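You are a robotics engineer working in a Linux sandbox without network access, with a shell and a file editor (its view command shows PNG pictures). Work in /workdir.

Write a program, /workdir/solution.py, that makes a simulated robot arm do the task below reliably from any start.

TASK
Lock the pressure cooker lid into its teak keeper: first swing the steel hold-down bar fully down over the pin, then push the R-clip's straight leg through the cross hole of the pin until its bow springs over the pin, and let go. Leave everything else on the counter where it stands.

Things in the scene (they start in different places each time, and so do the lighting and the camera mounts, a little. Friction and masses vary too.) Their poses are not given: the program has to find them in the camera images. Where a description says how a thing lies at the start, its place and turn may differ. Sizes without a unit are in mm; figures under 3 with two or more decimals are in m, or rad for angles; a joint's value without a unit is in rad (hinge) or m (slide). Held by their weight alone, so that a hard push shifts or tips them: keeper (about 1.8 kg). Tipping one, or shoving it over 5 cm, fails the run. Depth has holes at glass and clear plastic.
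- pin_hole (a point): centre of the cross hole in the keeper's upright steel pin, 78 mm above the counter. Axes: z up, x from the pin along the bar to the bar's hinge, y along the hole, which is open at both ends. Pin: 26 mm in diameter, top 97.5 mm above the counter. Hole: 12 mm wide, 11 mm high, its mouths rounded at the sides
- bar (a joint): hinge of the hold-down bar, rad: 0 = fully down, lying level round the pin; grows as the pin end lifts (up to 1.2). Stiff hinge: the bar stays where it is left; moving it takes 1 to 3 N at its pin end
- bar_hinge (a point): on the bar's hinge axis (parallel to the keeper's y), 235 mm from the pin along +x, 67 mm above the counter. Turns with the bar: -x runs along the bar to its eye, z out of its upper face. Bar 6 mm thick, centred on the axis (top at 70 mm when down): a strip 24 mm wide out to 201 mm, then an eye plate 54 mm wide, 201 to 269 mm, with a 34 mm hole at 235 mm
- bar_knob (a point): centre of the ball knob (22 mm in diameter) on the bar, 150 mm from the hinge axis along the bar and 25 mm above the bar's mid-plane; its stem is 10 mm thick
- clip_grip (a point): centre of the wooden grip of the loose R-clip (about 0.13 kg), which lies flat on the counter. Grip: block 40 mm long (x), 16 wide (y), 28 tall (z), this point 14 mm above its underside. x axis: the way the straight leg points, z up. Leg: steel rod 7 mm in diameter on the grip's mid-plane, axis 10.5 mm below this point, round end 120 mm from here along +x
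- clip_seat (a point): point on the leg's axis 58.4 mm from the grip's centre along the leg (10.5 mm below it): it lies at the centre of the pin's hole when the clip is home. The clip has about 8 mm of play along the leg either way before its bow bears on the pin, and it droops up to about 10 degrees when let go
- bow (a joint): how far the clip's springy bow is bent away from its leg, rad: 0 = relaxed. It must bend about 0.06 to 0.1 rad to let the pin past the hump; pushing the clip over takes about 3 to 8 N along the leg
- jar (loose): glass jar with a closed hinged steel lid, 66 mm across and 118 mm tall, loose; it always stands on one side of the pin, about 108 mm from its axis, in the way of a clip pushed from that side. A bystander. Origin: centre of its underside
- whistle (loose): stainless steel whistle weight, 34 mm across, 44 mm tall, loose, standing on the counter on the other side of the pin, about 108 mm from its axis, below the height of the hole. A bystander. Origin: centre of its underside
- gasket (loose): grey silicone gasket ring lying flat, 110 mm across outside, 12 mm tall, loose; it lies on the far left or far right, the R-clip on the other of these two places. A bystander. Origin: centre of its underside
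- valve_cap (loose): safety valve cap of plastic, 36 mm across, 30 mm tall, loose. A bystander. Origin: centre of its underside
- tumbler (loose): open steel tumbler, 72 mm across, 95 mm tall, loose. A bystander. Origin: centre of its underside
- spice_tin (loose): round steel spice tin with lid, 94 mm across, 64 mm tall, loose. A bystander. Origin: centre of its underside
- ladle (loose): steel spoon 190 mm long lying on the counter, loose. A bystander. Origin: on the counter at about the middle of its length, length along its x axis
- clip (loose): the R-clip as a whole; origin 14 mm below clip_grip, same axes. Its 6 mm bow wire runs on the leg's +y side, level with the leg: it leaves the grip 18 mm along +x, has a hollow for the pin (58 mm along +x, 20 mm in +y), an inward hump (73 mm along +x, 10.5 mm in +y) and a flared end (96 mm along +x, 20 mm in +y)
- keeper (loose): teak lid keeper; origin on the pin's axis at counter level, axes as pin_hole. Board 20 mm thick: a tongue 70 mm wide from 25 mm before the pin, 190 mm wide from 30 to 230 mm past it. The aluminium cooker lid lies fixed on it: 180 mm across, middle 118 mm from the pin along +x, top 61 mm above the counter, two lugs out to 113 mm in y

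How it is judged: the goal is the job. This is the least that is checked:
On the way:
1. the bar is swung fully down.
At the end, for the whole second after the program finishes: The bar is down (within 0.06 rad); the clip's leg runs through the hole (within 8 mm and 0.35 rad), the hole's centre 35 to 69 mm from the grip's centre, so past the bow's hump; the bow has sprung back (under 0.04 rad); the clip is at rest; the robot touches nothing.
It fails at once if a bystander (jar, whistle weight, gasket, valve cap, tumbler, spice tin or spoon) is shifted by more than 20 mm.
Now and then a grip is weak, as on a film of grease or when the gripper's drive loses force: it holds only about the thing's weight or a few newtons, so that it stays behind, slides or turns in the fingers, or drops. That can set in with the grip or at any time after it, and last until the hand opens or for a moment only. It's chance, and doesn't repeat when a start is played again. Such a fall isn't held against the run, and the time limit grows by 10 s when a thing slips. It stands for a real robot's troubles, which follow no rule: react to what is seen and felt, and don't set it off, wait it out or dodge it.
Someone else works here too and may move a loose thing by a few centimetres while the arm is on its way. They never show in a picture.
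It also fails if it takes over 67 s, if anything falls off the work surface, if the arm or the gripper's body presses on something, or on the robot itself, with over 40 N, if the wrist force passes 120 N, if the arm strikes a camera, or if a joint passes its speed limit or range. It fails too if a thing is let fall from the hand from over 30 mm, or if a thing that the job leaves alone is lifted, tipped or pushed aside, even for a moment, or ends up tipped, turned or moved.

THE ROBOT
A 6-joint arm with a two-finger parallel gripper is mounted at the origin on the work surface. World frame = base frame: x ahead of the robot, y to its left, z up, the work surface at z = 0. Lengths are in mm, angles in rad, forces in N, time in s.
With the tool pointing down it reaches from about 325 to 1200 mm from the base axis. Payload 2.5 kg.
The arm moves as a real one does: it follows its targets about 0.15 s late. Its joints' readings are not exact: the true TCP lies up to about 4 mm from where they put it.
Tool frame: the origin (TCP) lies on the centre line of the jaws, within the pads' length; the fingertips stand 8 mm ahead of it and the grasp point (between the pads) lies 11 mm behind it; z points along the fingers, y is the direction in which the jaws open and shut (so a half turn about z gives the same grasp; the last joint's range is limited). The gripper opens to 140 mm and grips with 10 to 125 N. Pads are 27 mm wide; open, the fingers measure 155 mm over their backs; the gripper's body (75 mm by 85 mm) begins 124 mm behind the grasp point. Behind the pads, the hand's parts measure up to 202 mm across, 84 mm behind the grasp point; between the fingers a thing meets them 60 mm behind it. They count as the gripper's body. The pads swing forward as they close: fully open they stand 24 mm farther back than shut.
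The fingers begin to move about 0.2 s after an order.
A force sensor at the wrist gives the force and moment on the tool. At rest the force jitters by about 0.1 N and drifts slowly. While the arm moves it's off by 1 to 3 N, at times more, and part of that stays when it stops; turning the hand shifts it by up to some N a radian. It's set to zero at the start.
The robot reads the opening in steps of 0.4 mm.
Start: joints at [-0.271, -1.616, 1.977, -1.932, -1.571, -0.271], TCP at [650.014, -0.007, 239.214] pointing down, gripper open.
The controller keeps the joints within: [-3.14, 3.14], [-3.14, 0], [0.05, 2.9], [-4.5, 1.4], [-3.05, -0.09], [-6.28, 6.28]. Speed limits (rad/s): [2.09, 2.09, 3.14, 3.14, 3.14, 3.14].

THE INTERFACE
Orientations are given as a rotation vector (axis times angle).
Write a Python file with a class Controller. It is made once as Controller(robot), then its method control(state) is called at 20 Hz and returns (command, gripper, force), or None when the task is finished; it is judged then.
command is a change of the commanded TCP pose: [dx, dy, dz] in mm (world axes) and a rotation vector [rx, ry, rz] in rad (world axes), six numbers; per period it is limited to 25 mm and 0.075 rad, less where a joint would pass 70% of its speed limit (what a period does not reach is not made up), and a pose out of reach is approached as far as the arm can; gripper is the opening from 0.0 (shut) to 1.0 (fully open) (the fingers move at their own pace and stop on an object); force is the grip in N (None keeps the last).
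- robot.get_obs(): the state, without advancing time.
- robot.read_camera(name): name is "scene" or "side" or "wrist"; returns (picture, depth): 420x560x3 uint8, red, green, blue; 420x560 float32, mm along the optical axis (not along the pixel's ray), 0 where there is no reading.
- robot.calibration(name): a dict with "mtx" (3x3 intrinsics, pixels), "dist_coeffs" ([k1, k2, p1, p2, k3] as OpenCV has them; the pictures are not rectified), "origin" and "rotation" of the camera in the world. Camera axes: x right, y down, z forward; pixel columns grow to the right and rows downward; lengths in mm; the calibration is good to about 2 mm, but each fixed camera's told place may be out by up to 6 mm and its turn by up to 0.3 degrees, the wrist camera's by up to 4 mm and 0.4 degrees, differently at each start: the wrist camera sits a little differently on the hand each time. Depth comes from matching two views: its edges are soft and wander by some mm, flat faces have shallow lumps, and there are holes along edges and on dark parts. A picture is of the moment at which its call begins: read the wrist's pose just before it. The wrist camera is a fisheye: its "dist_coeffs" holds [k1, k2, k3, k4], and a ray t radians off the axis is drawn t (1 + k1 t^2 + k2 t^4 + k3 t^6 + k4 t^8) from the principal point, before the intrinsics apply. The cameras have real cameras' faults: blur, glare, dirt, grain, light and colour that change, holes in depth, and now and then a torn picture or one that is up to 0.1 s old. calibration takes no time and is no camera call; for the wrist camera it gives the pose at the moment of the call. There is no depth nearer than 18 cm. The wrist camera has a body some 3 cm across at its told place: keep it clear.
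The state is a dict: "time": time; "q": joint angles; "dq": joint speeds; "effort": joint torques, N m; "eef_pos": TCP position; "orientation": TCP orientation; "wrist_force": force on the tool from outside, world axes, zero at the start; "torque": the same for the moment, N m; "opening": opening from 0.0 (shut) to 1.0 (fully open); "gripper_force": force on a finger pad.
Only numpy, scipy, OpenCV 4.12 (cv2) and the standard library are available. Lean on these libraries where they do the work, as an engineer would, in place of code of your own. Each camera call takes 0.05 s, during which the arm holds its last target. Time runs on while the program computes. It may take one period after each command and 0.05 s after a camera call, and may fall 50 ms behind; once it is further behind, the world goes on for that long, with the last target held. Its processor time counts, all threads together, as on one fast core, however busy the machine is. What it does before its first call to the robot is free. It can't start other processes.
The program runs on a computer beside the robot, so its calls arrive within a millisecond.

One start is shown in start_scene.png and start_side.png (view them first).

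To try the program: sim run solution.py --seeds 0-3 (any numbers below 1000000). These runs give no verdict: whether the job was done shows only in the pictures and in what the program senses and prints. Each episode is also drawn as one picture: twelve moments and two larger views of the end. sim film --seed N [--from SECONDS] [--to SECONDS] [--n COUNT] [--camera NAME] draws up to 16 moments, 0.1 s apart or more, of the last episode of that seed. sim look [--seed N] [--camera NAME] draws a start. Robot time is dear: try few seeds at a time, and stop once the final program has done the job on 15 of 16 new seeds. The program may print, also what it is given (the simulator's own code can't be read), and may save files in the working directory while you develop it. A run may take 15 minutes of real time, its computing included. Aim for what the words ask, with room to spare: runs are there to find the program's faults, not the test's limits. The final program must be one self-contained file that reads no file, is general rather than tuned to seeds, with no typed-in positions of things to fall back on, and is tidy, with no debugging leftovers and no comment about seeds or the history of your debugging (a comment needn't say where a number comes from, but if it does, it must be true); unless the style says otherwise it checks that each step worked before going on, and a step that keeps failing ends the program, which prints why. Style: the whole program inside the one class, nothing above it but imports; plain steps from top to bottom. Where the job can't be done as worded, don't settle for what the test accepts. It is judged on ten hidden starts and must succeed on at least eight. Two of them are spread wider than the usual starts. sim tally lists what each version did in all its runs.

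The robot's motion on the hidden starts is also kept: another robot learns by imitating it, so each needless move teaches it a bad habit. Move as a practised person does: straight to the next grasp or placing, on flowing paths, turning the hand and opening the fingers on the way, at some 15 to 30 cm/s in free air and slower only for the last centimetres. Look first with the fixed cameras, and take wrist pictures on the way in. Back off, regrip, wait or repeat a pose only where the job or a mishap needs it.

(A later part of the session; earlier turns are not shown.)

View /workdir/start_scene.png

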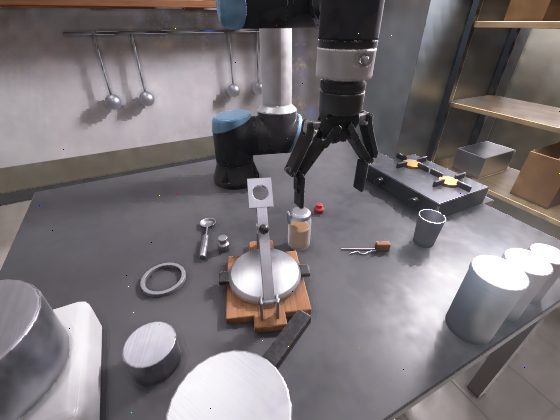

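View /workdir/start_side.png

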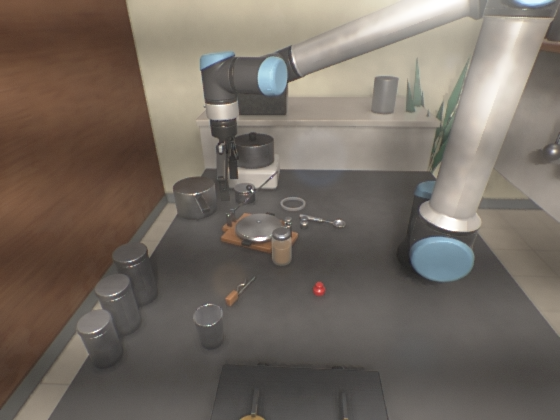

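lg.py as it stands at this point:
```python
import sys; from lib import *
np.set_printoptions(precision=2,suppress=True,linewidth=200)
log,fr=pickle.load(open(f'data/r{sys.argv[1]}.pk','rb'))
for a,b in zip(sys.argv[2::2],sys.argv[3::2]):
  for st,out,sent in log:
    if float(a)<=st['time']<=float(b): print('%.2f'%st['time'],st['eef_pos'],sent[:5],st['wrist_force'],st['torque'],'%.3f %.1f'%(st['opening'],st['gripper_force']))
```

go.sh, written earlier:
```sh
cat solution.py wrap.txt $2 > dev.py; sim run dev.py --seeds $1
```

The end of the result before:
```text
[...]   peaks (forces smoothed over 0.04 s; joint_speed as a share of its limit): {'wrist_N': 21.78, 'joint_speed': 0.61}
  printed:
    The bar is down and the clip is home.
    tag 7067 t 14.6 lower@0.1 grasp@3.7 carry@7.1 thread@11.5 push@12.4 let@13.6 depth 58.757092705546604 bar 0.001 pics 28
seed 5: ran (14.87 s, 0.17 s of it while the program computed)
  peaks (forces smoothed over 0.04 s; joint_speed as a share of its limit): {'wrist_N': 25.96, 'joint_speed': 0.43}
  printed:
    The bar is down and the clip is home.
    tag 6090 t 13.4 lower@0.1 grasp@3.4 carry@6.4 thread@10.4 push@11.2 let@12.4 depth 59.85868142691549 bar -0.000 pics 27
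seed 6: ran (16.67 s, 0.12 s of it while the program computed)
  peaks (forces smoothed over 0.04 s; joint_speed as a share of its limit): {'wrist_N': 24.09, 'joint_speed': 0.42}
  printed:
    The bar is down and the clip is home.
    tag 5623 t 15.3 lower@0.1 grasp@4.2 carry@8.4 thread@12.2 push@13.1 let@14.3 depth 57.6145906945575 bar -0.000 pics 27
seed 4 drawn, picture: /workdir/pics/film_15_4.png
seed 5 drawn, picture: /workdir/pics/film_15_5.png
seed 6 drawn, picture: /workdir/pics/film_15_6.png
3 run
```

```bash
cd /workdir; cat data/r7387.txt; bash go.sh 7-12
```

View /workdir/pics/film_15_4.png

```text
0.05   K [ 430.053 -111.825   -0.282] 0.741 0.94
0.05      fit 6 [512.984 262.967   2.489   0.216  -0.013  -0.027] 0.77
0.05      fit 6 [ 662.988 -160.881   11.568    0.699    0.037   -0.059] 0.22
0.05      fit 6 [ 645.862 -194.95    15.071    0.808    0.094    0.188] 0.16
0.05      fit 6 [449.553 -90.919  10.031   1.779   0.021  -0.157] 0.29
0.05 >> lower_bar
0.05   K [ 429.956 -110.895   -0.295] 0.741 0.96
0.76   K [ 430.508 -110.832   -0.297] 0.740 0.96
3.96   K [ 432.22  -111.548   -0.295] 0.000 0.97
3.96 << lower_bar True
3.96 >> grasp_clip False
4.56   K [ 431.642 -112.215   -0.294] 0.000 0.96
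4.56      fit 6 [512.027 262.388   3.4     0.199   0.002  -0.003] 0.99
5.21   K [ 430.085 -112.664   -0.293] 0.000 0.96
5.21      fit 6 [510.718 261.705   3.395   0.206   0.001  -0.002] 0.99
5.71   K [ 428.895 -112.775   -0.293] -0.000 0.96
5.71      fit 6 [518.676 253.026   3.401   0.307  -0.013  -0.033] 0.43
5.71      fit 6 [525.85  252.362   3.481   0.208   0.     -0.006] 1.00
6.01   K [ 428.752 -112.846   -0.294] 0.000 0.97
6.01      fit 6 [525.785 252.831   3.442   0.202   0.      0.005] 1.00
6.26   K [ 428.683 -113.013   -0.292] -0.000 0.98
6.26      fit 6 [525.426 252.819   3.333   0.2    -0.      0.008] 1.00
6.51   K [ 428.626 -112.955   -0.292] 0.000 0.98
6.51      fit 6 [525.65  252.727   3.397   0.202   0.001   0.007] 1.00
6.76   K [ 428.472 -112.942   -0.294] 0.000 0.98
6.76      fit 6 [525.902 252.393   3.313   0.205  -0.001   0.001] 1.00
7.21   K [ 428.631 -112.834   -0.293] 0.000 0.98
7.21      fit 6 [525.582 252.447   3.409   0.204   0.      0.003] 1.00
7.61 << grasp_clip True
7.61 >> carry_clip
7.86   K [ 428.741 -112.912   -0.292] -0.000 0.98
7.86      fit 5 [  0.35    0.587 -13.589  -0.005  -0.002  -0.   ] 0.99
7.86      aim 116.71 [-0.9 -0.4 -2.8] 59.6
8.21   K [ 428.502 -112.835   -0.294] -0.000 0.98
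8.21      fit 5 [  0.455   0.712 -13.819  -0.006  -0.005  -0.   ] 0.92
8.21      aim 95.79 [-0.7 -0.3 -2. ] 59.6
8.66   K [ 428.879 -112.622   -0.292] -0.001 0.97
8.66      fit 5 [  0.378   0.754 -13.7    -0.008  -0.002   0.   ] 0.92
8.66      aim 106.34 [ 1.   1.  -1.4] 59.6
9.11   K [ 395.687 -110.899   -0.395] 0.029 0.95
9.11      fit 5 [  0.357   0.827 -13.785  -0.008  -0.005   0.   ] 0.93
9.11      aim inf [-0.3 -0.7 -1.6] 59.6
9.56   K [ 432.149 -109.629   -0.294] 0.000 0.98
9.56      fit 5 [  0.595   0.665 -13.873  -0.006  -0.005  -0.   ] 0.93
9.56      aim inf [ 1.2 -0.6 -1.6] 59.6
10.21   K [ 436.248 -110.147   -0.294] 0.000 0.98
10.21      fit 5 [  0.493   0.731 -13.766  -0.007  -0.004   0.   ] 0.94
10.21      aim inf [-0.8 -1.2 -0.5] 59.6
10.46   K [ 436.701 -110.016   -0.297] 0.000 0.98
10.46      fit 5 [  0.475   0.849 -13.741  -0.009  -0.002   0.   ] 0.93
10.46      aim 15.81 [-0.2 -0.2 -1.3] 59.6
10.71   K [ 436.578 -110.218   -0.294] 0.000 0.98
10.71      fit 5 [  0.559   0.665 -13.833  -0.007  -0.005   0.   ] 0.91
10.71      aim 6.59 [ 0.3  0.8 -1.9] 59.6
11.11   K [ 436.668 -110.678   -0.291] 0.001 0.97
11.11      fit 5 [  0.466   0.868 -13.908  -0.008  -0.005   0.   ] 0.90
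11.11      aim 2.34 [-1.   0.  -1.2] 59.6
11.31   K [ 436.683 -110.278   -0.295] -0.000 0.97
11.31      fit 5 [  0.4     0.726 -13.818  -0.006  -0.005   0.   ] 0.94
11.31      aim 0.55 [-0.3 -0.3 -1.2] 59.5
11.31 << carry_clip True
11.31 >> thread_clip
11.66   K [ 436.868 -110.342   -0.294] 0.000 0.97
11.66      fit 5 [  0.385   0.859 -13.75   -0.009  -0.004   0.   ] 0.91
11.66      aim 0.41 [-0.2  0.5 -1.5] 59.5
12.06   K [ 436.961 -110.078   -0.295] -0.000 0.97
12.06      fit 5 [  0.611   1.281 -13.754  -0.014  -0.004   0.   ] 0.88
12.06      aim 0.72 [-0.2  0.1 -1.8] 59.5
12.16 << thread_clip True
12.16 >> push_clip
12.46   K [ 437.074 -110.219   -0.295] 0.000 0.97
12.46      fit 5 [  0.433   0.721 -13.814  -0.008  -0.006   0.   ] 0.81
12.46      aim 0.75 [ 0.3 -0.4 -1.4] 59.5
12.86   K [ 437.306 -110.392   -0.293] 0.000 0.97
12.86      fit 5 [  0.146   0.666 -13.652   0.005  -0.004  -0.   ] 0.80
12.86      aim 0.78 [ 1.2  1.5 -1.3] 59.5
13.41   K [ 437.309 -110.255   -0.294] 0.000 0.98
13.41      fit 5 [  0.465   0.771 -13.622  -0.005  -0.002  -0.   ] 0.83
13.41      aim 0.65 [-0.3 -0.4 -1.8] 59.5
13.41 << push_clip None
13.41 >> let_go_and_check
14.41   K [ 437.312 -110.29    -0.293] 0.000 0.97
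14.41      fit 6 [450.474 -53.806  67.76   -1.774  -0.172  -0.06 ] 0.82
14.41 << let_go_and_check True
seed 7: ran (15.35 s, 0.1 s of it while the program computed)
  peaks (forces smoothed over 0.04 s; joint_speed as a share of its limit): {'wrist_N': 23.43, 'joint_speed': 0.36}
  printed:
    The bar is down and the clip is home.
    tag 4882 t 14.0 lower@0.1 grasp@3.2 carry@6.8 thread@10.9 push@11.8 let@13.0 depth 56.80441180925716 bar 0.000 pics 27
seed 8: ran (14.8 s, 0.1 s of it while the program computed)
  peaks (forces smoothed over 0.04 s; joint_speed as a share of its limit): {'wrist_N': 24.65, 'joint_speed': 0.47}; upsets: ['clip was moved 16 mm at 5.3 s']
  printed:
    The bar is down and the clip is home.
    tag 8787 t 13.4 lower@0.1 grasp@4.0 carry@7.7 thread@10.4 push@11.2 let@12.4 depth 59.46788699208554 bar 0.000 pics 26
seed 9: stopped at 22.26 s: the program stopped with an error, or used up its computing time (22.26 s, 0.11 s of it while the program computed)
  peaks (forces smoothed over 0.04 s; joint_speed as a share of its limit): {'wrist_N': 25.0, 'joint_speed': 0.33}; upsets: ['clip was moved 22 mm at 4.6 s']
  printed:
    Traceback (most recent call last):
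      File "/workdir/dev.py", line 723, in control
        pickle.dump((s.log,s.robot.frames),open(f'data/r{tag}.pk','wb')); return None
        ~~~~~~~~~~~^^^^^^^^^^^^^^^^^^^^^^^^^^^^^^^^^^^^^^^^^^^^^^^^^^^^^
    OSError: [Errno 27] File too large
    The clip has slipped.
    The clip has slipped.
    The bar is down and the clip is home.
    tag 6211 t 22.2 lower@0.1 grasp@4.0 carry@7.0 put@7.6 grasp@9.1 carry@11.1 put@11.7 grasp@13.2 carry@15.2 thread@19.2 push@20.0 let@21.2 depth 59.778853777993554 bar -0.002 pics 45
seed 10: ran (15.57 s, 0.17 s of it while the program computed)
  peaks (forces smoothed over 0.04 s; joint_speed as a share of its limit): {'wrist_N': 25.81, 'joint_speed': 0.3}
  printed:
    The bar is down and the clip is home.
    tag 5772 t 14.2 lower@0.1 grasp@3.6 carry@6.9 thread@11.1 push@11.9 let@13.2 depth 59.01695652899452 bar -0.001 pics 26
seed 11: ran (14.49 s, 0.19 s of it while the program computed)
  peaks (forces smoothed over 0.04 s; joint_speed as a share of its limit): {'wrist_N': 25.16, 'joint_speed': 0.45}
  printed:
    The bar is down and the clip is home.
    tag 4930 t 13.1 lower@0.1 grasp@3.3 carry@6.3 thread@9.9 push@10.8 let@12.1 depth 59.68463920648434 bar -0.000 pics 27
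seed 12: ran (16.38 s, 0.13 s of it while the program computed)
  peaks (forces smoothed over 0.04 s; joint_speed as a share of its limit): {'wrist_N': 29.77, 'joint_speed': 0.58}
  printed:
    The bar is down and the clip is home.
    tag 6107 t 15.0 lower@0.1 grasp@3.6 carry@7.3 thread@11.9 push@12.8 let@14.0 depth 57.002542112675 bar -0.001 pics 29
seed 7 drawn, picture: /workdir/pics/film_21_7.png
seed 8 drawn, picture: /workdir/pics/film_21_8.png
seed 9 drawn, picture: /workdir/pics/film_21_9.png
seed 10 drawn, picture: /workdir/pics/film_21_10.png
seed 11 drawn, picture: /workdir/pics/film_21_11.png
seed 12 drawn, picture: /workdir/pics/film_21_12.png
6 run
```

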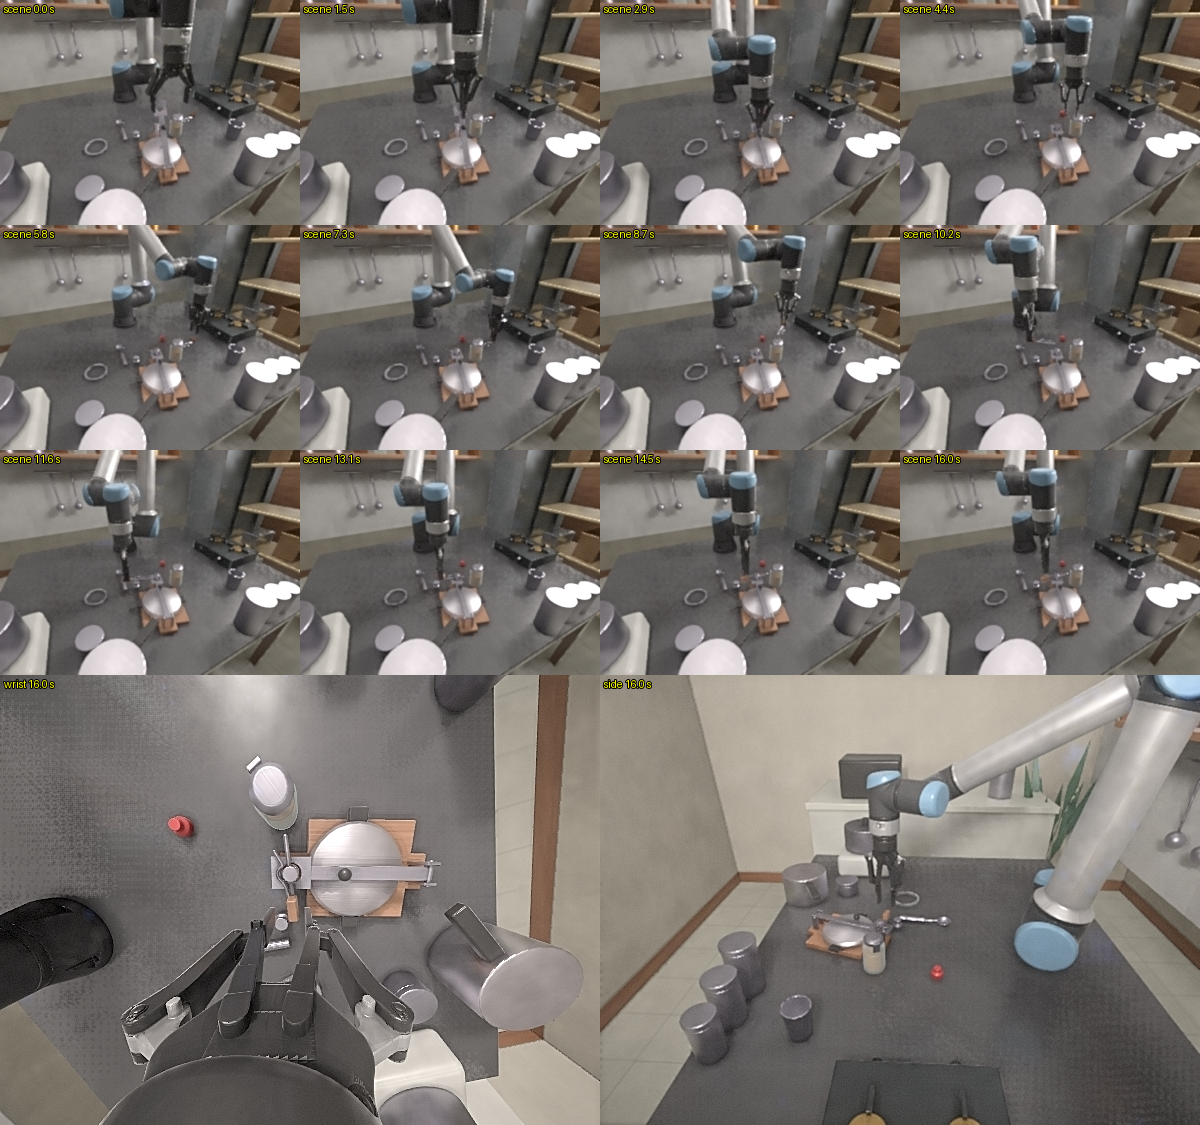

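```bash
cd /workdir; awk '$1>6.2 && $1<16.5' data/r6211.txt; sim film --seed 9 --from 6.6 --to 9.2 --camera wrist
```

```text
6.61   K [477.124   6.001   0.185] -0.006 0.90
6.61      fit 6 [ 593.27  -205.105    3.296   -0.805   -0.002    0.006] 1.00
7.01 << grasp_clip True
7.01 >> carry_clip
7.26   K [476.866   5.576   0.187] -0.005 0.91
7.26      fit 5 [  0.786  -0.331 -12.251  -0.004   0.016   0.   ] 0.99
7.26      aim 157.71 [-0.4 -0.5 -2.7] 18.8
7.61   K [476.853   5.827   0.185] -0.007 0.92
7.61      fit 5 [-0.496  0.286 -8.254 -0.094  0.082 -0.001] 0.00
7.61      fit 5 [ -3.859  -0.55  -32.354  -0.008   0.258  -0.003] 0.99
7.61      aim 154.12 [-0.7  0.6 -0.7] 6.1
7.61 << carry_clip False
7.61 >> put_clip_down
8.01   K [476.544   5.025   0.189] -0.006 0.93
8.01      fit 5 [  0.378  -1.295 -41.809  -0.01    0.24   -0.003] 0.26
8.01      fit 5 [ -6.082  -6.359 -56.512   0.05    0.152   0.025] 0.78
8.01      aim 154.92 [-0.1 -0.2 -0.2] 0.0
9.11   K [477.003   4.662   0.19 ] -0.002 0.93
9.11      fit 6 [ 576.835 -212.532    3.308   -0.659   -0.       0.016] 1.00
9.11 << put_clip_down None
9.11 >> grasp_clip False
9.36   K [476.946   4.564   0.191] -0.001 0.92
9.36      fit 6 [ 576.77  -212.206    3.252   -0.663   -0.002    0.   ] 0.98
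9.76   K [476.748   5.425   0.186] -0.004 0.94
9.76      fit 6 [ 577.052 -212.831    3.291   -0.662    0.       0.008] 1.00
10.01   K [477.023   5.682   0.185] -0.004 0.94
10.01      fit 6 [ 577.387 -213.135    3.251   -0.664   -0.002    0.002] 0.98
10.26   K [476.996   5.823   0.183] -0.005 0.94
10.26      fit 6 [ 577.005 -212.713    3.346   -0.665   -0.002   -0.005] 1.00
10.71   K [476.842   5.427   0.186] -0.003 0.94
10.71      fit 6 [ 576.97  -212.347    3.38    -0.668   -0.001    0.004] 1.00
11.11 << grasp_clip True
11.11 >> carry_clip
11.36   K [476.765   5.438   0.186] -0.004 0.95
11.36      fit 5 [  0.613  -0.358 -12.155  -0.004   0.017  -0.   ] 0.99
11.36      aim 154.50 [-0.3 -1.2 -2.5] 19.7
11.71   K [477.125   5.457   0.186] -0.003 0.94
11.71      fit 5 [  2.661  -0.09  -24.527  -0.127  -0.389  -0.002] 0.00
11.71      fit 5 [ -4.373  -0.692 -29.555  -0.002   0.281  -0.001] 1.00
11.71      aim 149.12 [-1.  -0.4 -2.1] 9.7
11.71 << carry_clip False
11.71 >> put_clip_down
12.11   K [476.926   5.433   0.185] -0.004 0.95
12.11      fit 5 [ -6.126  -0.384 -35.468   0.012   0.281   0.003] 0.16
12.11      fit 5 [ -6.045 -14.814 -54.726   0.15    0.16    0.076] 0.70
12.11      aim 152.47 [-0.4 -0.  -0.3] 0.0
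13.21   K [476.813   5.418   0.185] -0.002 0.94
13.21      fit 6 [ 560.924 -217.832   14.743   -0.54     0.106   -0.08 ] 0.65
13.21      fit 6 [ 560.983 -218.909    3.227   -0.53    -0.001    0.002] 0.98
13.21 << put_clip_down None
13.21 >> grasp_clip False
13.46   K [476.677   5.619   0.183] -0.003 0.95
13.46      fit 6 [ 560.918 -219.042    3.203   -0.53    -0.003    0.004] 0.97
13.86   K [477.067   4.472   0.19 ] -0.003 0.95
13.86      fit 6 [ 561.228 -219.447    3.333   -0.53    -0.001   -0.001] 1.00
14.11   K [476.857   4.266   0.19 ] -0.003 0.95
14.11      fit 6 [ 561.105 -219.488    3.239   -0.533   -0.003   -0.001] 0.98
14.36   K [476.939   4.598   0.188] -0.004 0.96
14.36      fit 6 [ 560.988 -219.111    3.321   -0.535   -0.002   -0.005] 1.00
14.81   K [476.857   4.877   0.187] -0.003 0.97
14.81      fit 6 [ 561.242 -219.096    3.409   -0.535    0.      -0.002] 1.00
15.21 << grasp_clip True
15.21 >> carry_clip
15.46   K [476.902   4.909   0.187] -0.003 0.97
15.46      fit 5 [  1.802  -0.235 -11.102  -0.002  -0.008  -0.   ] 0.99
15.46      aim 148.08 [-0.5 -0.6 -3.6] 59.8
15.81   K [477.064   4.624   0.189] -0.002 0.95
15.81      fit 5 [  1.617  -0.5   -11.243   0.001  -0.009  -0.   ] 0.90
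15.81      aim 131.78 [-1.4 -1.2 -0.9] 59.8
16.41   K [477.051   4.875   0.188] -0.003 0.96
16.41      fit 5 [  1.755  -0.637 -11.15    0.002  -0.008  -0.   ] 0.94
16.41      aim 141.00 [ 0.3  0.2 -0.2] 59.9
picture: /workdir/pics/part_0_9.png
```

View /workdir/pics/part_0_9.png

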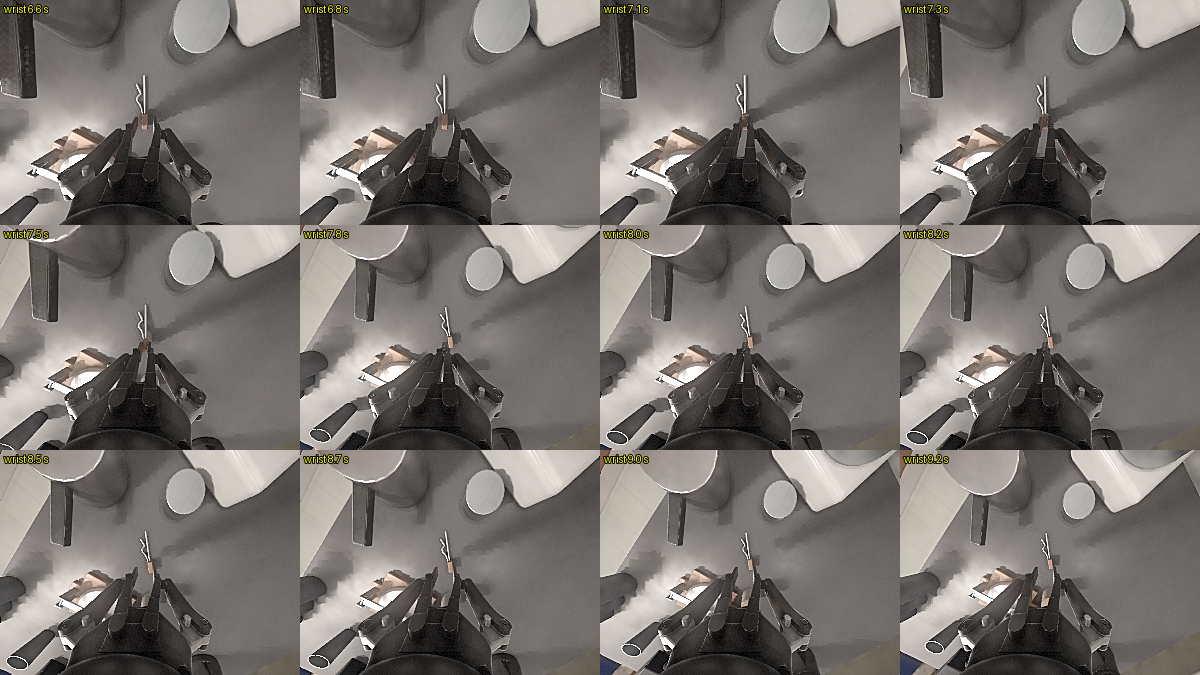

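```bash
cd /workdir; rm data/r*.pk; python3 - <<'E'
s=open('wrap.txt').read()
s=s.replace("s.frames.append((n,cal,im,dp,st))","s.frames.append((n,cal,cv2.imencode('.jpg',im,[1,92])[1],cv2.imencode('.png',np.uint16(np.clip(dp*5,0,8000)))[1] if 0 else np.uint16(np.clip(dp*10,0,65000)),st))")
s=s.replace("pickle.dump((s.log,s.robot.frames),open(f'data/r{tag}.pk','wb'))","pickle.dump((s.log,s.robot.frames[:90]),open(f'data/r{tag}.pk','wb'))")
s=s.replace("'pics',len(s.robot.frames))","'pics',len(s.robot.frames),'weak ticks',sum(0.06<l[0]['opening']<0.12 and l[1] is not None and l[1][1]==0 and 0.5<l[0]['gripper_force']<45 for l in s.log))")
open('wrap.txt','w').write(s)
E
bash go.sh 9; bash go.sh 13-18
```

```text
seed 9: ran (15.42 s, 0.12 s of it while the program computed)
  peaks (forces smoothed over 0.04 s; joint_speed as a share of its limit): {'wrist_N': 25.0, 'joint_speed': 0.28}; upsets: ['clip was moved 22 mm at 4.6 s']
  printed:
    The bar is down and the clip is home.
    tag 6211 t 14.1 lower@0.1 grasp@4.0 carry@7.0 thread@11.0 push@11.8 let@13.1 depth 59.963149803704226 bar -0.001 pics 27 weak ticks 0
seed 9 drawn, picture: /workdir/pics/film_22_9.png
1 run
seed 13: ran (17.68 s, 0.18 s of it while the program computed)
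  peaks (forces smoothed over 0.04 s; joint_speed as a share of its limit): {'wrist_N': 30.88, 'joint_speed': 0.47}; upsets: ['clip was moved 32 mm at 4.2 s']
  printed:
    The clip has slipped.
    The bar is down and the clip is home.
    tag 7873 t 16.3 lower@0.1 grasp@3.3 carry@7.0 put@7.5 grasp@8.6 carry@10.3 thread@13.2 push@14.1 let@15.3 depth 60.47996040047784 bar -0.001 pics 34 weak ticks 3
seed 14: ran (15.0 s, 0.1 s of it while the program computed)
  peaks (forces smoothed over 0.04 s; joint_speed as a share of its limit): {'wrist_N': 28.15, 'joint_speed': 0.38}
  printed:
    The bar is down and the clip is home.
    tag 7334 t 13.7 lower@0.1 grasp@3.6 carry@6.8 thread@10.6 push@11.4 let@12.7 depth 59.22521423983489 bar -0.001 pics 27 weak ticks 0
seed 15: ran (16.2 s, 0.1 s of it while the program computed)
  peaks (forces smoothed over 0.04 s; joint_speed as a share of its limit): {'wrist_N': 22.96, 'joint_speed': 0.4}
  printed:
    The bar is down and the clip is home.
    tag 5653 t 14.8 lower@0.1 grasp@3.6 carry@8.0 thread@11.8 push@12.6 let@13.8 depth 57.36652568455885 bar -0.000 pics 29 weak ticks 0
seed 16: ran (16.59 s, 0.14 s of it while the program computed)
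  peaks (forces smoothed over 0.04 s; joint_speed as a share of its limit): {'wrist_N': 27.44, 'joint_speed': 0.48}; upsets: ['clip was moved 20 mm at 2.3 s']
  printed:
    The bar is down and the clip is home.
    tag 7887 t 15.2 lower@0.1 grasp@3.6 carry@8.0 thread@12.1 push@13.0 let@14.2 depth 57.37699384025517 bar -0.001 pics 28 weak ticks 0
seed 17: ran (13.93 s, 0.13 s of it while the program computed)
  peaks (forces smoothed over 0.04 s; joint_speed as a share of its limit): {'wrist_N': 25.06, 'joint_speed': 0.62}
  printed:
    The bar is down and the clip is home.
    tag 6750 t 12.6 lower@0.1 grasp@3.3 carry@6.8 thread@9.5 push@10.3 let@11.6 depth 58.09091730919985 bar -0.002 pics 25 weak ticks 0
seed 18: ran (16.52 s, 0.07 s of it while the program computed)
  peaks (forces smoothed over 0.04 s; joint_speed as a share of its limit): {'wrist_N': 29.81, 'joint_speed': 0.56}; upsets: ['clip was moved 35 mm at 5.0 s']
  printed:
    The bar is down and the clip is home.
    tag 6697 t 15.2 lower@0.1 grasp@4.1 carry@7.5 thread@12.1 push@12.9 let@14.2 depth 57.649502319340485 bar -0.000 pics 28 weak ticks 0
seed 13 drawn, picture: /workdir/pics/film_28_13.png
seed 14 drawn, picture: /workdir/pics/film_28_14.png
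seed 15 drawn, picture: /workdir/pics/film_28_15.png
seed 16 drawn, picture: /workdir/pics/film_28_16.png
seed 17 drawn, picture: /workdir/pics/film_28_17.png
seed 18 drawn, picture: /workdir/pics/film_28_18.png
6 run
```

```bash
cd /workdir; python3 lg.py 7873 6.6 8.7; awk '$1>6.2 && $1<9' data/r7873.txt; python3 lg.py 6697 5 7.6; awk '$1>4.2 && $1<8' data/r6697.txt; for f in data/r*.txt; do echo $f $(grep ' K ' $f | awk '{print $NF}' | sort | head -3) / $(grep -B1 '<< carry_clip True' $f | head -1) / $(tail -2 $f | head -1); done
```

```text
6.63 [ 410.64 -384.3    16.95] [ 410.75 -384.45   16.      1.15    0.  ] [ 0.11 -0.1  -0.24] [-0.    0.    0.01] 0.301 0.0
6.73 [ 410.71 -384.37   16.22] [ 410.75 -384.45   16.      1.15    0.  ] [ 0.19 -0.19 -0.2 ] [-0.02 -0.01  0.  ] 0.301 0.0
6.78 [ 410.72 -384.4    16.1 ] [ 410.75 -384.45   16.      1.15    0.  ] [ 0.19 -0.2  -0.02] [-0.02 -0.01  0.01] 0.301 0.0
6.83 [ 410.73 -384.42   16.05] [ 410.75 -384.45   16.      1.15    0.  ] [ 0.13 -0.2  -0.16] [-0.   -0.    0.02] 0.301 0.0
6.88 [ 410.74 -384.43   16.02] [ 410.75 -384.45   16.      1.15    0.  ] [-0.07 -0.13 -0.  ] [-0.01 -0.01  0.  ] 0.301 0.0
6.93 [ 410.74 -384.44   16.01] [ 410.75 -384.45   16.      1.15    0.  ] [ 0.03 -0.03  0.11] [-0.01  0.    0.01] 0.230 0.0
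6.98 [ 410.75 -384.45   16.01] [ 410.75 -384.45   16.      1.15    0.  ] [ 0.31 -0.18 -0.01] [-0. -0.  0.] 0.142 0.0
7.03 [ 410.97 -384.77   16.33] [ 410.75 -384.45   16.37    1.15    0.  ] [ 0.62 -0.1   5.28] [ 0.22 -0.17  0.03] 0.094 60.0
7.08 [ 410.95 -384.75   16.3 ] [ 410.75 -384.45   17.98    1.15    0.  ] [0.54 0.3  4.46] [ 0.13 -0.1   0.01] 0.094 59.8
7.13 [ 410.93 -384.72   16.34] [ 410.75 -384.45   21.73    1.15    0.  ] [ 0.68 -0.55  0.61] [-0.17 -0.15 -0.  ] 0.094 59.4
7.18 [ 410.75 -384.45   16.57] [ 410.75 -384.45   27.98    1.15    0.  ] [ 0.08 -0.15 -1.83] [-0.02  0.06  0.01] 0.094 59.1
7.23 [ 410.63 -384.26   17.74] [ 410.75 -384.45   36.37    1.15    0.  ] [ 0.26  0.43 -2.04] [-0.03 -0.01  0.  ] 0.094 58.8
7.28 [ 410.55 -384.14   20.45] [ 410.75 -384.45   46.      1.15    0.  ] [ 0.06  0.04 -2.25] [ 0.   -0.02  0.01] 0.109 12.5
7.38 [ 410.72 -384.41   29.9 ] [ 410.75 -384.45   56.      1.15    0.  ] [ 0.87 -1.29 -0.06] [-0.05 -0.09  0.01] 0.111 5.0
7.43 [ 410.68 -384.36   34.77] [ 410.75 -384.45   66.      1.15    0.  ] [-0.41 -0.39 -1.27] [ 0.   -0.01  0.01] 0.111 3.9
7.48 [ 410.63 -384.28   41.3 ] [ 410.63 -384.28   42.      1.15   -0.  ] [ 0.09 -0.23  0.04] [0.   0.01 0.  ] 0.028 0.0
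7.63 [ 411.06 -384.96   61.16] [ 410.63 -384.28   41.3     1.15   -0.  ] [-0.72  0.04  3.96] [0.07 0.06 0.  ] 0.000 0.0
7.68 [ 411.52 -385.66   59.58] [ 410.63 -384.28   41.3     1.15   -0.  ] [ 0.82 -0.36  4.05] [-0.14 -0.09  0.  ] 0.000 0.0
7.73 [ 411.23 -385.25   52.95] [ 410.63 -384.28   41.3     1.15   -0.  ] [ 0.91  0.34 -1.  ] [-0.01 -0.    0.01] 0.000 0.0
7.78 [ 410.74 -384.47   47.43] [ 410.63 -384.28   41.3     1.15   -0.  ] [ 0.61  0.12 -0.85] [0.02 0.02 0.01] 0.000 0.0
7.83 [ 410.54 -384.15   44.33] [ 410.63 -384.28   41.3     1.15   -0.  ] [ 0.26  0.22 -0.93] [-0.    0.01  0.01] 0.071 0.0
7.88 [ 410.51 -384.09   42.72] [ 410.63 -384.28   41.3     1.15   -0.  ] [ 0.09  0.2  -0.57] [-0.01 -0.01  0.  ] 0.159 0.0
7.93 [ 410.53 -384.13   41.95] [ 410.63 -384.28   41.3     1.15   -0.  ] [ 0.37 -0.14 -0.05] [-0.02 -0.    0.  ] 0.248 0.0
7.98 [ 410.57 -384.19   41.6 ] [ 410.63 -384.28   41.57    1.15   -0.  ] [ 0.13 -0.21 -0.08] [-0.02 -0.    0.  ] 0.298 0.0
8.03 [ 410.6  -384.22   41.44] [ 410.63 -384.28   42.78    1.15   -0.  ] [ 0.12 -0.09 -0.04] [-0.02 -0.01  0.  ] 0.301 0.0
8.08 [ 410.6  -384.24   41.42] [ 410.63 -384.28   45.6     1.15   -0.  ] [ 0.07 -0.25 -0.06] [-0.03  0.    0.  ] 0.301 0.0
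8.13 [ 410.57 -384.18   41.68] [ 410.63 -384.28   50.28    1.15   -0.  ] [ 0.34 -0.01 -0.24] [-0.02 -0.02  0.02] 0.301 0.0
8.18 [ 410.55 -384.15   42.63] [ 410.63 -384.28   56.57    1.15   -0.  ] [ 0.31  0.12 -0.96] [-0.02 -0.01 -0.  ] 0.301 0.0
8.23 [ 410.51 -384.09   44.68] [ 410.63 -384.28   63.8     1.15   -0.  ] [ 0.17  0.05 -1.02] [-0.01 -0.    0.  ] 0.301 0.0
8.28 [ 410.48 -384.05   48.13] [ 410.63 -384.28   71.02    1.15   -0.  ] [-0.31  0.41 -1.47] [-0.01  0.    0.02] 0.301 0.0
8.33 [ 410.49 -384.07   52.99] [ 410.63 -384.28   77.31    1.15   -0.  ] [ 0.01  0.57 -1.23] [-0.01  0.01  0.01] 0.301 0.0
8.38 [ 410.54 -384.15   58.94] [ 410.63 -384.28   82.      1.15   -0.  ] [-0.22  0.67 -0.83] [-0.01  0.    0.01] 0.301 0.0
8.43 [ 410.62 -384.27   65.37] [ 410.63 -384.28   84.81    1.15   -0.  ] [0.8  0.7  0.58] [-0.01 -0.    0.01] 0.301 0.0
8.48 [ 410.7  -384.4    71.56] [ 410.63 -384.28   86.02    1.15   -0.  ] [-0.04 -0.14  0.23] [-0.01 -0.    0.01] 0.301 0.0
8.53 [ 410.76 -384.5    76.84] [ 410.63 -384.28   86.3     1.15    0.  ] [0.27 0.02 0.38] [-0.   -0.01  0.02] 0.301 0.0
8.58 [ 410.8  -384.56   80.81] [ 410.63 -384.28   86.3     1.15    0.  ] [0.37 0.   0.52] [-0.   -0.    0.01] 0.301 0.0
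8.63 [ 410.81 -384.56   83.4 ] [ 410.62 -384.28   85.99    1.15    0.  ] [ 0.72 -0.13  1.07] [-0.01 -0.    0.01] 0.301 0.0
6.63   K [495.803  33.874  -0.175] 0.000 0.00
6.63   K [  38. -820.    0.] 0.000 0.00
6.63      fit 6 [ 410.584 -384.207    3.411    1.146    0.001    0.008] 1.00
7.03 << grasp_clip True
7.03 >> carry_clip
7.28   K [495.785  33.873  -0.175] 0.000 0.00
7.28   K [  30.59 -527.78    0.1 ] 0.000 0.00
7.28      fit 5 [  0.631  -0.78  -11.441  -0.007   0.023  -0.   ] 1.00
7.28      aim inf [ 0.1  0.  -2.2] 12.5
7.48 << carry_clip False
7.48 >> put_clip_down
7.48   K [495.605  33.796  -0.175] 0.000 0.00
7.48   K [ 576.118 -700.539   -1.184] 0.071 0.67
7.48      fit 5 [  0.222  -3.04  -20.707   0.118  -0.138   0.003] 0.01
7.48      fit 5 [ -0.391  -0.622 -28.923  -0.012   0.062  -0.002] 0.99
7.48      aim inf [ 0.1 -0.2  0. ] 0.0
8.63   K [495.269  33.702  -0.175] 0.000 0.00
8.63   K [ 374.558 -735.883   -0.383] 0.000 0.00
8.63      fit 6 [ 410.046 -385.047   31.168    1.143    0.008    0.007] 0.00
8.63      fit 6 [ 409.709 -384.763    3.392    1.139   -0.       0.002] 0.99
8.63 << put_clip_down None
8.63 >> grasp_clip False
8.98   K [495.32   33.727  -0.175] 0.000 0.00
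8.98   K [ 374.558 -727.883   -0.383] 0.000 0.00
8.98      fit 6 [ 409.609 -384.761    3.349    1.136   -0.001    0.004] 0.98
5.02 [ 518.95 -159.46  140.59] [ 518.59 -204.21  139.03    0.75   -0.  ] [-0.76 -0.46 -0.08] [ 0.02 -0.01  0.  ] 0.301 0.0
5.07 [ 518.98 -170.98  140.2 ] [ 518.55 -216.04  138.63    0.82   -0.  ] [-1.07  0.79 -0.78] [ 0.01 -0.    0.01] 0.301 0.0
5.12 [ 518.98 -182.65  139.81] [ 518.52 -227.88  138.24    0.89   -0.  ] [-0.39 -0.44 -0.41] [ 0.  0. -0.] 0.301 0.0
5.17 [ 518.97 -194.41  139.42] [ 518.48 -239.72  137.84    0.96   -0.  ] [-2.    0.55  0.5 ] [ 0.01 -0.    0.01] 0.301 0.0
5.22 [ 518.93 -206.2   139.03] [ 518.44 -251.55  137.44    1.03   -0.  ] [ 1.12 -0.74 -0.42] [-0.01 -0.   -0.01] 0.301 0.0
5.27 [ 518.9  -218.02  138.64] [ 518.4  -263.39  137.04    1.1    -0.  ] [-0.42 -0.14 -0.9 ] [-0.01  0.    0.01] 0.301 0.0
5.32 [ 518.86 -229.84  138.24] [ 518.84 -274.97  136.65    1.17   -0.  ] [ 0.79  0.42 -0.12] [-0.01 -0.    0.01] 0.301 0.0
5.42 [ 518.77 -251.29  137.54] [ 520.93 -285.68  136.26    1.23   -0.  ] [-0.98 -0.12 -0.22] [-0.18  0.    0.01] 0.301 0.0
5.47 [ 518.74 -259.33  137.22] [ 525.57 -294.8   135.89    1.3    -0.  ] [-1.01  1.37 -0.96] [0.09 0.06 0.  ] 0.301 0.0
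5.52 [ 519.26 -268.11  136.89] [ 532.4  -301.78  135.25    1.36   -0.  ] [-0.93  1.25 -0.25] [0.04 0.12 0.  ] 0.301 0.0
5.57 [ 520.93 -277.43  136.59] [ 539.76 -306.43  133.61    1.4    -0.  ] [ 0.09 -0.26  0.59] [-0.04  0.17  0.  ] 0.301 0.0
5.62 [ 524.25 -286.37  136.24] [ 545.72 -309.07  130.26    1.43   -0.  ] [-0.8  -1.44 -0.21] [-0.12  0.15  0.  ] 0.301 0.0
5.67 [ 529.15 -294.18  135.63] [ 549.13 -310.33  124.85    1.45   -0.  ] [ 0.32 -2.14  0.32] [-0.17  0.08  0.02] 0.301 0.0
5.72 [ 534.93 -300.33  134.32] [ 550.39 -310.8   117.7     1.45   -0.  ] [ 0.49 -2.81  1.52] [-0.18 -0.04  0.01] 0.301 0.0
5.82 [ 544.29 -307.46  128.86] [ 550.68 -310.89  109.5     1.45    0.  ] [ 0.59 -1.14 -0.32] [-0.12 -0.12  0.01] 0.301 0.0
5.87 [ 546.95 -309.08  125.63] [ 550.85 -310.93  101.01    1.45    0.  ] [ 0.36 -0.17  1.07] [-0.06 -0.09  0.01] 0.301 0.0
5.92 [ 548.79 -310.12  120.86] [ 551.13 -310.99   92.51    1.45    0.  ] [0.05 0.42 1.7 ] [-0.06 -0.06  0.01] 0.301 0.0
5.97 [ 549.89 -310.67  114.48] [ 551.51 -311.07   84.11    1.46    0.  ] [ 0.2  -0.62  1.03] [-0.02 -0.03  0.01] 0.301 0.0
6.02 [ 550.52 -310.92  107.04] [ 551.91 -311.15   76.1     1.46    0.  ] [0.11 0.48 0.6 ] [-0.01 -0.02  0.01] 0.301 0.0
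6.07 [ 550.91 -311.     99.01] [ 552.26 -311.23   68.85    1.46    0.  ] [-0.23 -0.52  0.  ] [-0.01  0.01  0.01] 0.301 0.0
6.12 [ 551.33 -311.12   90.91] [ 552.51 -311.28   62.66    1.46    0.  ] [0.2  0.26 0.21] [-0.02 -0.01  0.02] 0.301 0.0
6.17 [ 551.68 -311.18   82.94] [ 552.65 -311.31   57.5     1.46    0.  ] [-0.47  0.43 -0.81] [-0.   -0.    0.01] 0.301 0.0
6.27 [ 552.06 -311.12   69.59] [ 552.71 -311.32   53.08    1.46    0.  ] [-0.53  0.3  -1.38] [0.01 0.03 0.  ] 0.301 0.0
6.32 [ 552.25 -311.16   65.2 ] [ 552.72 -311.31   49.      1.46    0.  ] [-0.55 -0.23  0.11] [-0.01 -0.01  0.01] 0.301 0.0
6.37 [ 552.49 -311.27   60.95] [ 552.73 -311.29   45.      1.46    0.  ] [-0.73 -0.67 -0.36] [-0.01 -0.01  0.01] 0.301 0.0
6.42 [ 552.62 -311.32   56.69] [ 552.74 -311.26   41.      1.46    0.  ] [-0.68 -0.53  0.33] [-0.   -0.01  0.01] 0.301 0.0
6.52 [ 552.59 -311.21   49.07] [ 552.74 -311.23   37.      1.46    0.  ] [-0.19 -0.43 -0.55] [0.01 0.03 0.02] 0.301 0.0
6.57 [ 552.66 -311.24   46.31] [ 552.73 -311.2    33.      1.46    0.  ] [-0.12 -0.42  0.56] [-0.01 -0.01  0.01] 0.301 0.0
6.62 [ 552.76 -311.31   43.27] [ 552.71 -311.17   29.      1.46    0.  ] [ 0.46 -0.92  0.3 ] [-0.02 -0.    0.01] 0.301 0.0
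6.67 [ 552.8  -311.31   39.81] [ 552.67 -311.14   25.11    1.45    0.  ] [ 0.43 -0.74  0.98] [-0.01 -0.01  0.02] 0.301 0.0
6.77 [ 552.65 -311.15   32.88] [ 552.61 -311.1    21.63    1.45    0.  ] [-0.01  0.08 -0.56] [0.01 0.02 0.01] 0.301 0.0
6.82 [ 552.67 -311.15   30.24] [ 552.55 -311.04   18.92    1.45    0.  ] [ 0.55  0.63 -0.05] [-0.    0.    0.01] 0.301 0.0
6.87 [ 552.71 -311.19   27.38] [ 552.5  -310.99   17.17    1.45    0.  ] [ 0.4  -0.56 -0.25] [-0.02 -0.01  0.01] 0.301 0.0
6.92 [ 552.67 -311.15   24.36] [ 552.45 -310.95   16.31    1.45    0.  ] [ 0.34 -0.54 -0.76] [-0.01 -0.02  0.01] 0.301 0.0
6.97 [ 552.57 -311.07   21.59] [ 552.43 -310.93   16.04    1.45    0.  ] [-0.19 -0.86 -0.67] [-0.02 -0.01  0.01] 0.301 0.0
7.02 [ 552.47 -310.97   19.37] [ 552.42 -310.92   16.      1.45    0.  ] [-0.64 -0.46 -0.64] [0.   0.01 0.01] 0.301 0.0
7.07 [ 552.39 -310.91   17.85] [ 552.42 -310.92   16.      1.45    0.  ] [-0.51 -0.32 -0.45] [-0.01  0.01  0.01] 0.301 0.0
7.12 [ 552.36 -310.88   16.93] [ 552.42 -310.92   16.      1.45    0.  ] [-0.04 -0.54 -0.4 ] [-0.01  0.01  0.01] 0.301 0.0
7.22 [ 552.38 -310.89   16.21] [ 552.42 -310.92   16.      1.45    0.  ] [ 0.03 -0.31  0.26] [-0.01  0.    0.01] 0.301 0.0
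7.27 [ 552.39 -310.9    16.09] [ 552.42 -310.92   16.      1.45    0.  ] [ 0.06 -0.33  0.34] [0.   0.01 0.01] 0.301 0.0
7.32 [ 552.41 -310.91   16.04] [ 552.42 -310.92   16.      1.45    0.  ] [ 0.18 -0.55  0.31] [-0.01 -0.    0.01] 0.301 0.0
7.37 [ 552.41 -310.92   16.02] [ 552.42 -310.92   16.      1.45    0.  ] [-0.03 -0.36  0.1 ] [-0.02  0.    0.01] 0.301 0.0
7.42 [ 552.42 -310.92   16.01] [ 552.42 -310.92   16.      1.45    0.  ] [ 0.07 -0.43  0.3 ] [-0.01  0.    0.02] 0.230 0.0
7.47 [ 552.42 -310.92   16.  ] [ 552.42 -310.92   16.      1.45    0.  ] [ 0.06 -0.2   0.4 ] [-0.01  0.01  0.01] 0.142 0.0
7.52 [ 552.75 -311.2    16.36] [ 552.42 -310.92   16.37    1.45    0.  ] [ 0.95 -1.44  0.26] [-0.14 -0.2  -0.  ] 0.094 60.0
7.57 [ 552.7  -311.18   16.31] [ 552.42 -310.92   17.98    1.45    0.  ] [ 0.67 -0.55  3.52] [-0.05 -0.21  0.02] 0.094 60.4
4.67   K [473.581 -20.216  -0.299] 0.000 0.97
4.67      fit 6 [ 518.218 -324.192    3.313    1.457   -0.002   -0.001] 1.00
5.32   K [475.492 -22.708  -0.3  ] -0.000 0.98
5.32      fit 6 [ 522.776 -329.045    8.514    1.427    0.011    0.029] 0.34
5.32      fit 6 [ 550.679 -310.873    3.306    1.454   -0.001   -0.008] 0.99
5.72   K [477.53  -23.311  -0.3  ] 0.000 0.97
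5.72      fit 6 [ 552.592 -311.297    3.273    1.459   -0.002    0.012] 0.99
6.17   K [477.678 -23.074  -0.302] -0.016 0.97
6.17      fit 6 [ 552.782 -311.042    3.378    1.455    0.       0.002] 1.00
6.42   K [477.586 -23.047  -0.302] 0.000 0.99
6.42      fit 6 [ 552.413 -311.087    3.461    1.451    0.002    0.016] 0.99
6.67   K [477.635 -23.058  -0.302] 0.000 0.00
6.67   K [478.558 -23.883  -0.383] 0.000 0.00
6.67      fit 6 [ 552.335 -310.913    3.41     1.45     0.       0.008] 0.99
7.12   K [477.717 -23.026  -0.302] 0.000 0.00
7.12   K [ 859.012 -723.705    2.4  ] 0.000 0.00
7.12      fit 6 [ 552.145 -311.044    3.451    1.449    0.      -0.001] 1.00
7.52 << grasp_clip True
7.52 >> carry_clip
7.77   K [477.73  -23.003  -0.302] 0.000 0.00
7.77   K [ 563.509 -517.177   -0.483] 0.000 0.00
7.77      fit 5 [  0.493   0.65  -10.281  -0.01   -0.002   0.   ] 1.00
7.77      aim inf [ 0.5 -0.1 -3.1] 59.9
data/r4882.txt 0.93 0.94 0.94 / 10.75 aim 0.39 [-0.5 -0.1 -1.7] 59.8 / 14.00 fit 6 [509.099 112.359 67.752 -1.655 -0.173 -0.069] 0.83
data/r4930.txt 0.92 0.92 0.92 / 9.91 aim 1.07 [-0.2 -0.2 -1.5] 59.7 / 13.06 fit 6 [466.571 -14.933 67.628 1.327 -0.172 -0.056] 0.83
data/r5457.txt 0.00 0.00 0.00 / 11.01 aim 0.52 [-0.7 -0.6 -1.6] 59.5 / 14.26 fit 6 [506.027 -6.618 67.623 1.322 -0.175 -0.067] 0.82
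data/r5623.txt 0.93 0.94 0.95 / 12.07 aim 0.37 [-0.4 -0.5 -1.4] 60.0 / 15.32 fit 6 [516.748 25.357 67.838 -1.587 -0.172 -0.061] 0.82
data/r5653.txt 0.00 0.00 0.00 / 11.65 aim 0.46 [-0.7 -0.1 -0.8] 59.1 / 14.85 fit 6 [502.241 86.091 68.145 1.363 -0.17 -0.083] 0.82
data/r5736.txt 0.93 0.96 0.96 / 9.88 aim 1.17 [-0.2 -0.1 -0.9] 59.4 / 13.03 fit 6 [429.485 164.865 67.679 -1.124 -0.172 -0.075] 0.84
data/r5772.txt 0.93 0.95 0.96 / 10.92 aim 0.09 [-0.1 -0.1 -1.3] 59.3 / 14.17 fit 6 [515.33 -51.514 67.76 1.422 -0.171 -0.066] 0.80
data/r6090.txt 0.92 0.96 0.97 / 10.27 aim 0.11 [-0.3 -0.8 -1.8] 59.5 / 13.42 fit 6 [512.207 76.412 67.806 1.519 -0.168 -0.058] 0.82
data/r6107.txt 0.00 0.00 0.00 / 11.83 aim 1.00 [-0.3 0.1 -0.9] 60.0 / 15.03 fit 6 [447.443 198.419 67.933 -1.732 -0.169 -0.086] 0.83
data/r6211.txt 0.90 0.90 0.91 / 10.87 aim 0.18 [ 0.2 -0.6 -0.7] 60.0 / 14.07 fit 6 [461.222 61.986 67.47 -1.255 -0.172 -0.075] 0.83
data/r6697.txt 0.00 0.00 0.00 / 11.97 aim 0.58 [ 0.1 0.4 -1. ] 59.9 / 15.17 fit 6 [492.897 38.351 68.081 -1.823 -0.168 -0.054] 0.83
data/r6750.txt 0.00 0.00 0.00 / 9.38 aim 0.60 [ 0.4 -0.3 -1. ] 59.2 / 12.58 fit 6 [516.533 56.132 67.614 -1.591 -0.171 -0.072] 0.83
data/r7067.txt 0.00 0.00 0.00 / 11.42 aim 0.42 [ 0. -0.2 -1.6] 59.6 / 14.62 fit 6 [527.478 -56.882 67.805 1.37 -0.17 -0.066] 0.83
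data/r7334.txt 0.92 0.92 0.93 / 10.40 aim 0.41 [-0.2 0. -1.4] 59.7 / 13.65 fit 6 [466.655 -56.747 67.337 -1.259 -0.174 -0.055] 0.83
data/r7387.txt 0.94 0.95 0.96 / 11.31 aim 0.55 [-0.3 -0.3 -1.2] 59.5 / 14.41 fit 6 [450.474 -53.806 67.76 -1.774 -0.172 -0.06 ] 0.82
data/r7873.txt 0.00 0.00 0.00 / 13.13 aim 0.29 [ 0.4 -0.8 -0.7] 59.3 / 16.33 fit 6 [489.906 -24.494 68.021 1.473 -0.168 -0.074] 0.84
data/r7887.txt 0.93 0.96 0.96 / 11.99 aim 0.26 [-0.5 0.7 -1.6] 60.0 / 15.24 fit 6 [500.146 9.388 67.686 -1.656 -0.173 -0.055] 0.83
data/r8787.txt 0.00 0.00 0.00 / 10.25 aim 0.53 [ 1.5 0.3 -1.3] 59.5 / 13.45 fit 6 [474.473 -32.254 67.749 1.812 -0.17 -0.055] 0.82
```

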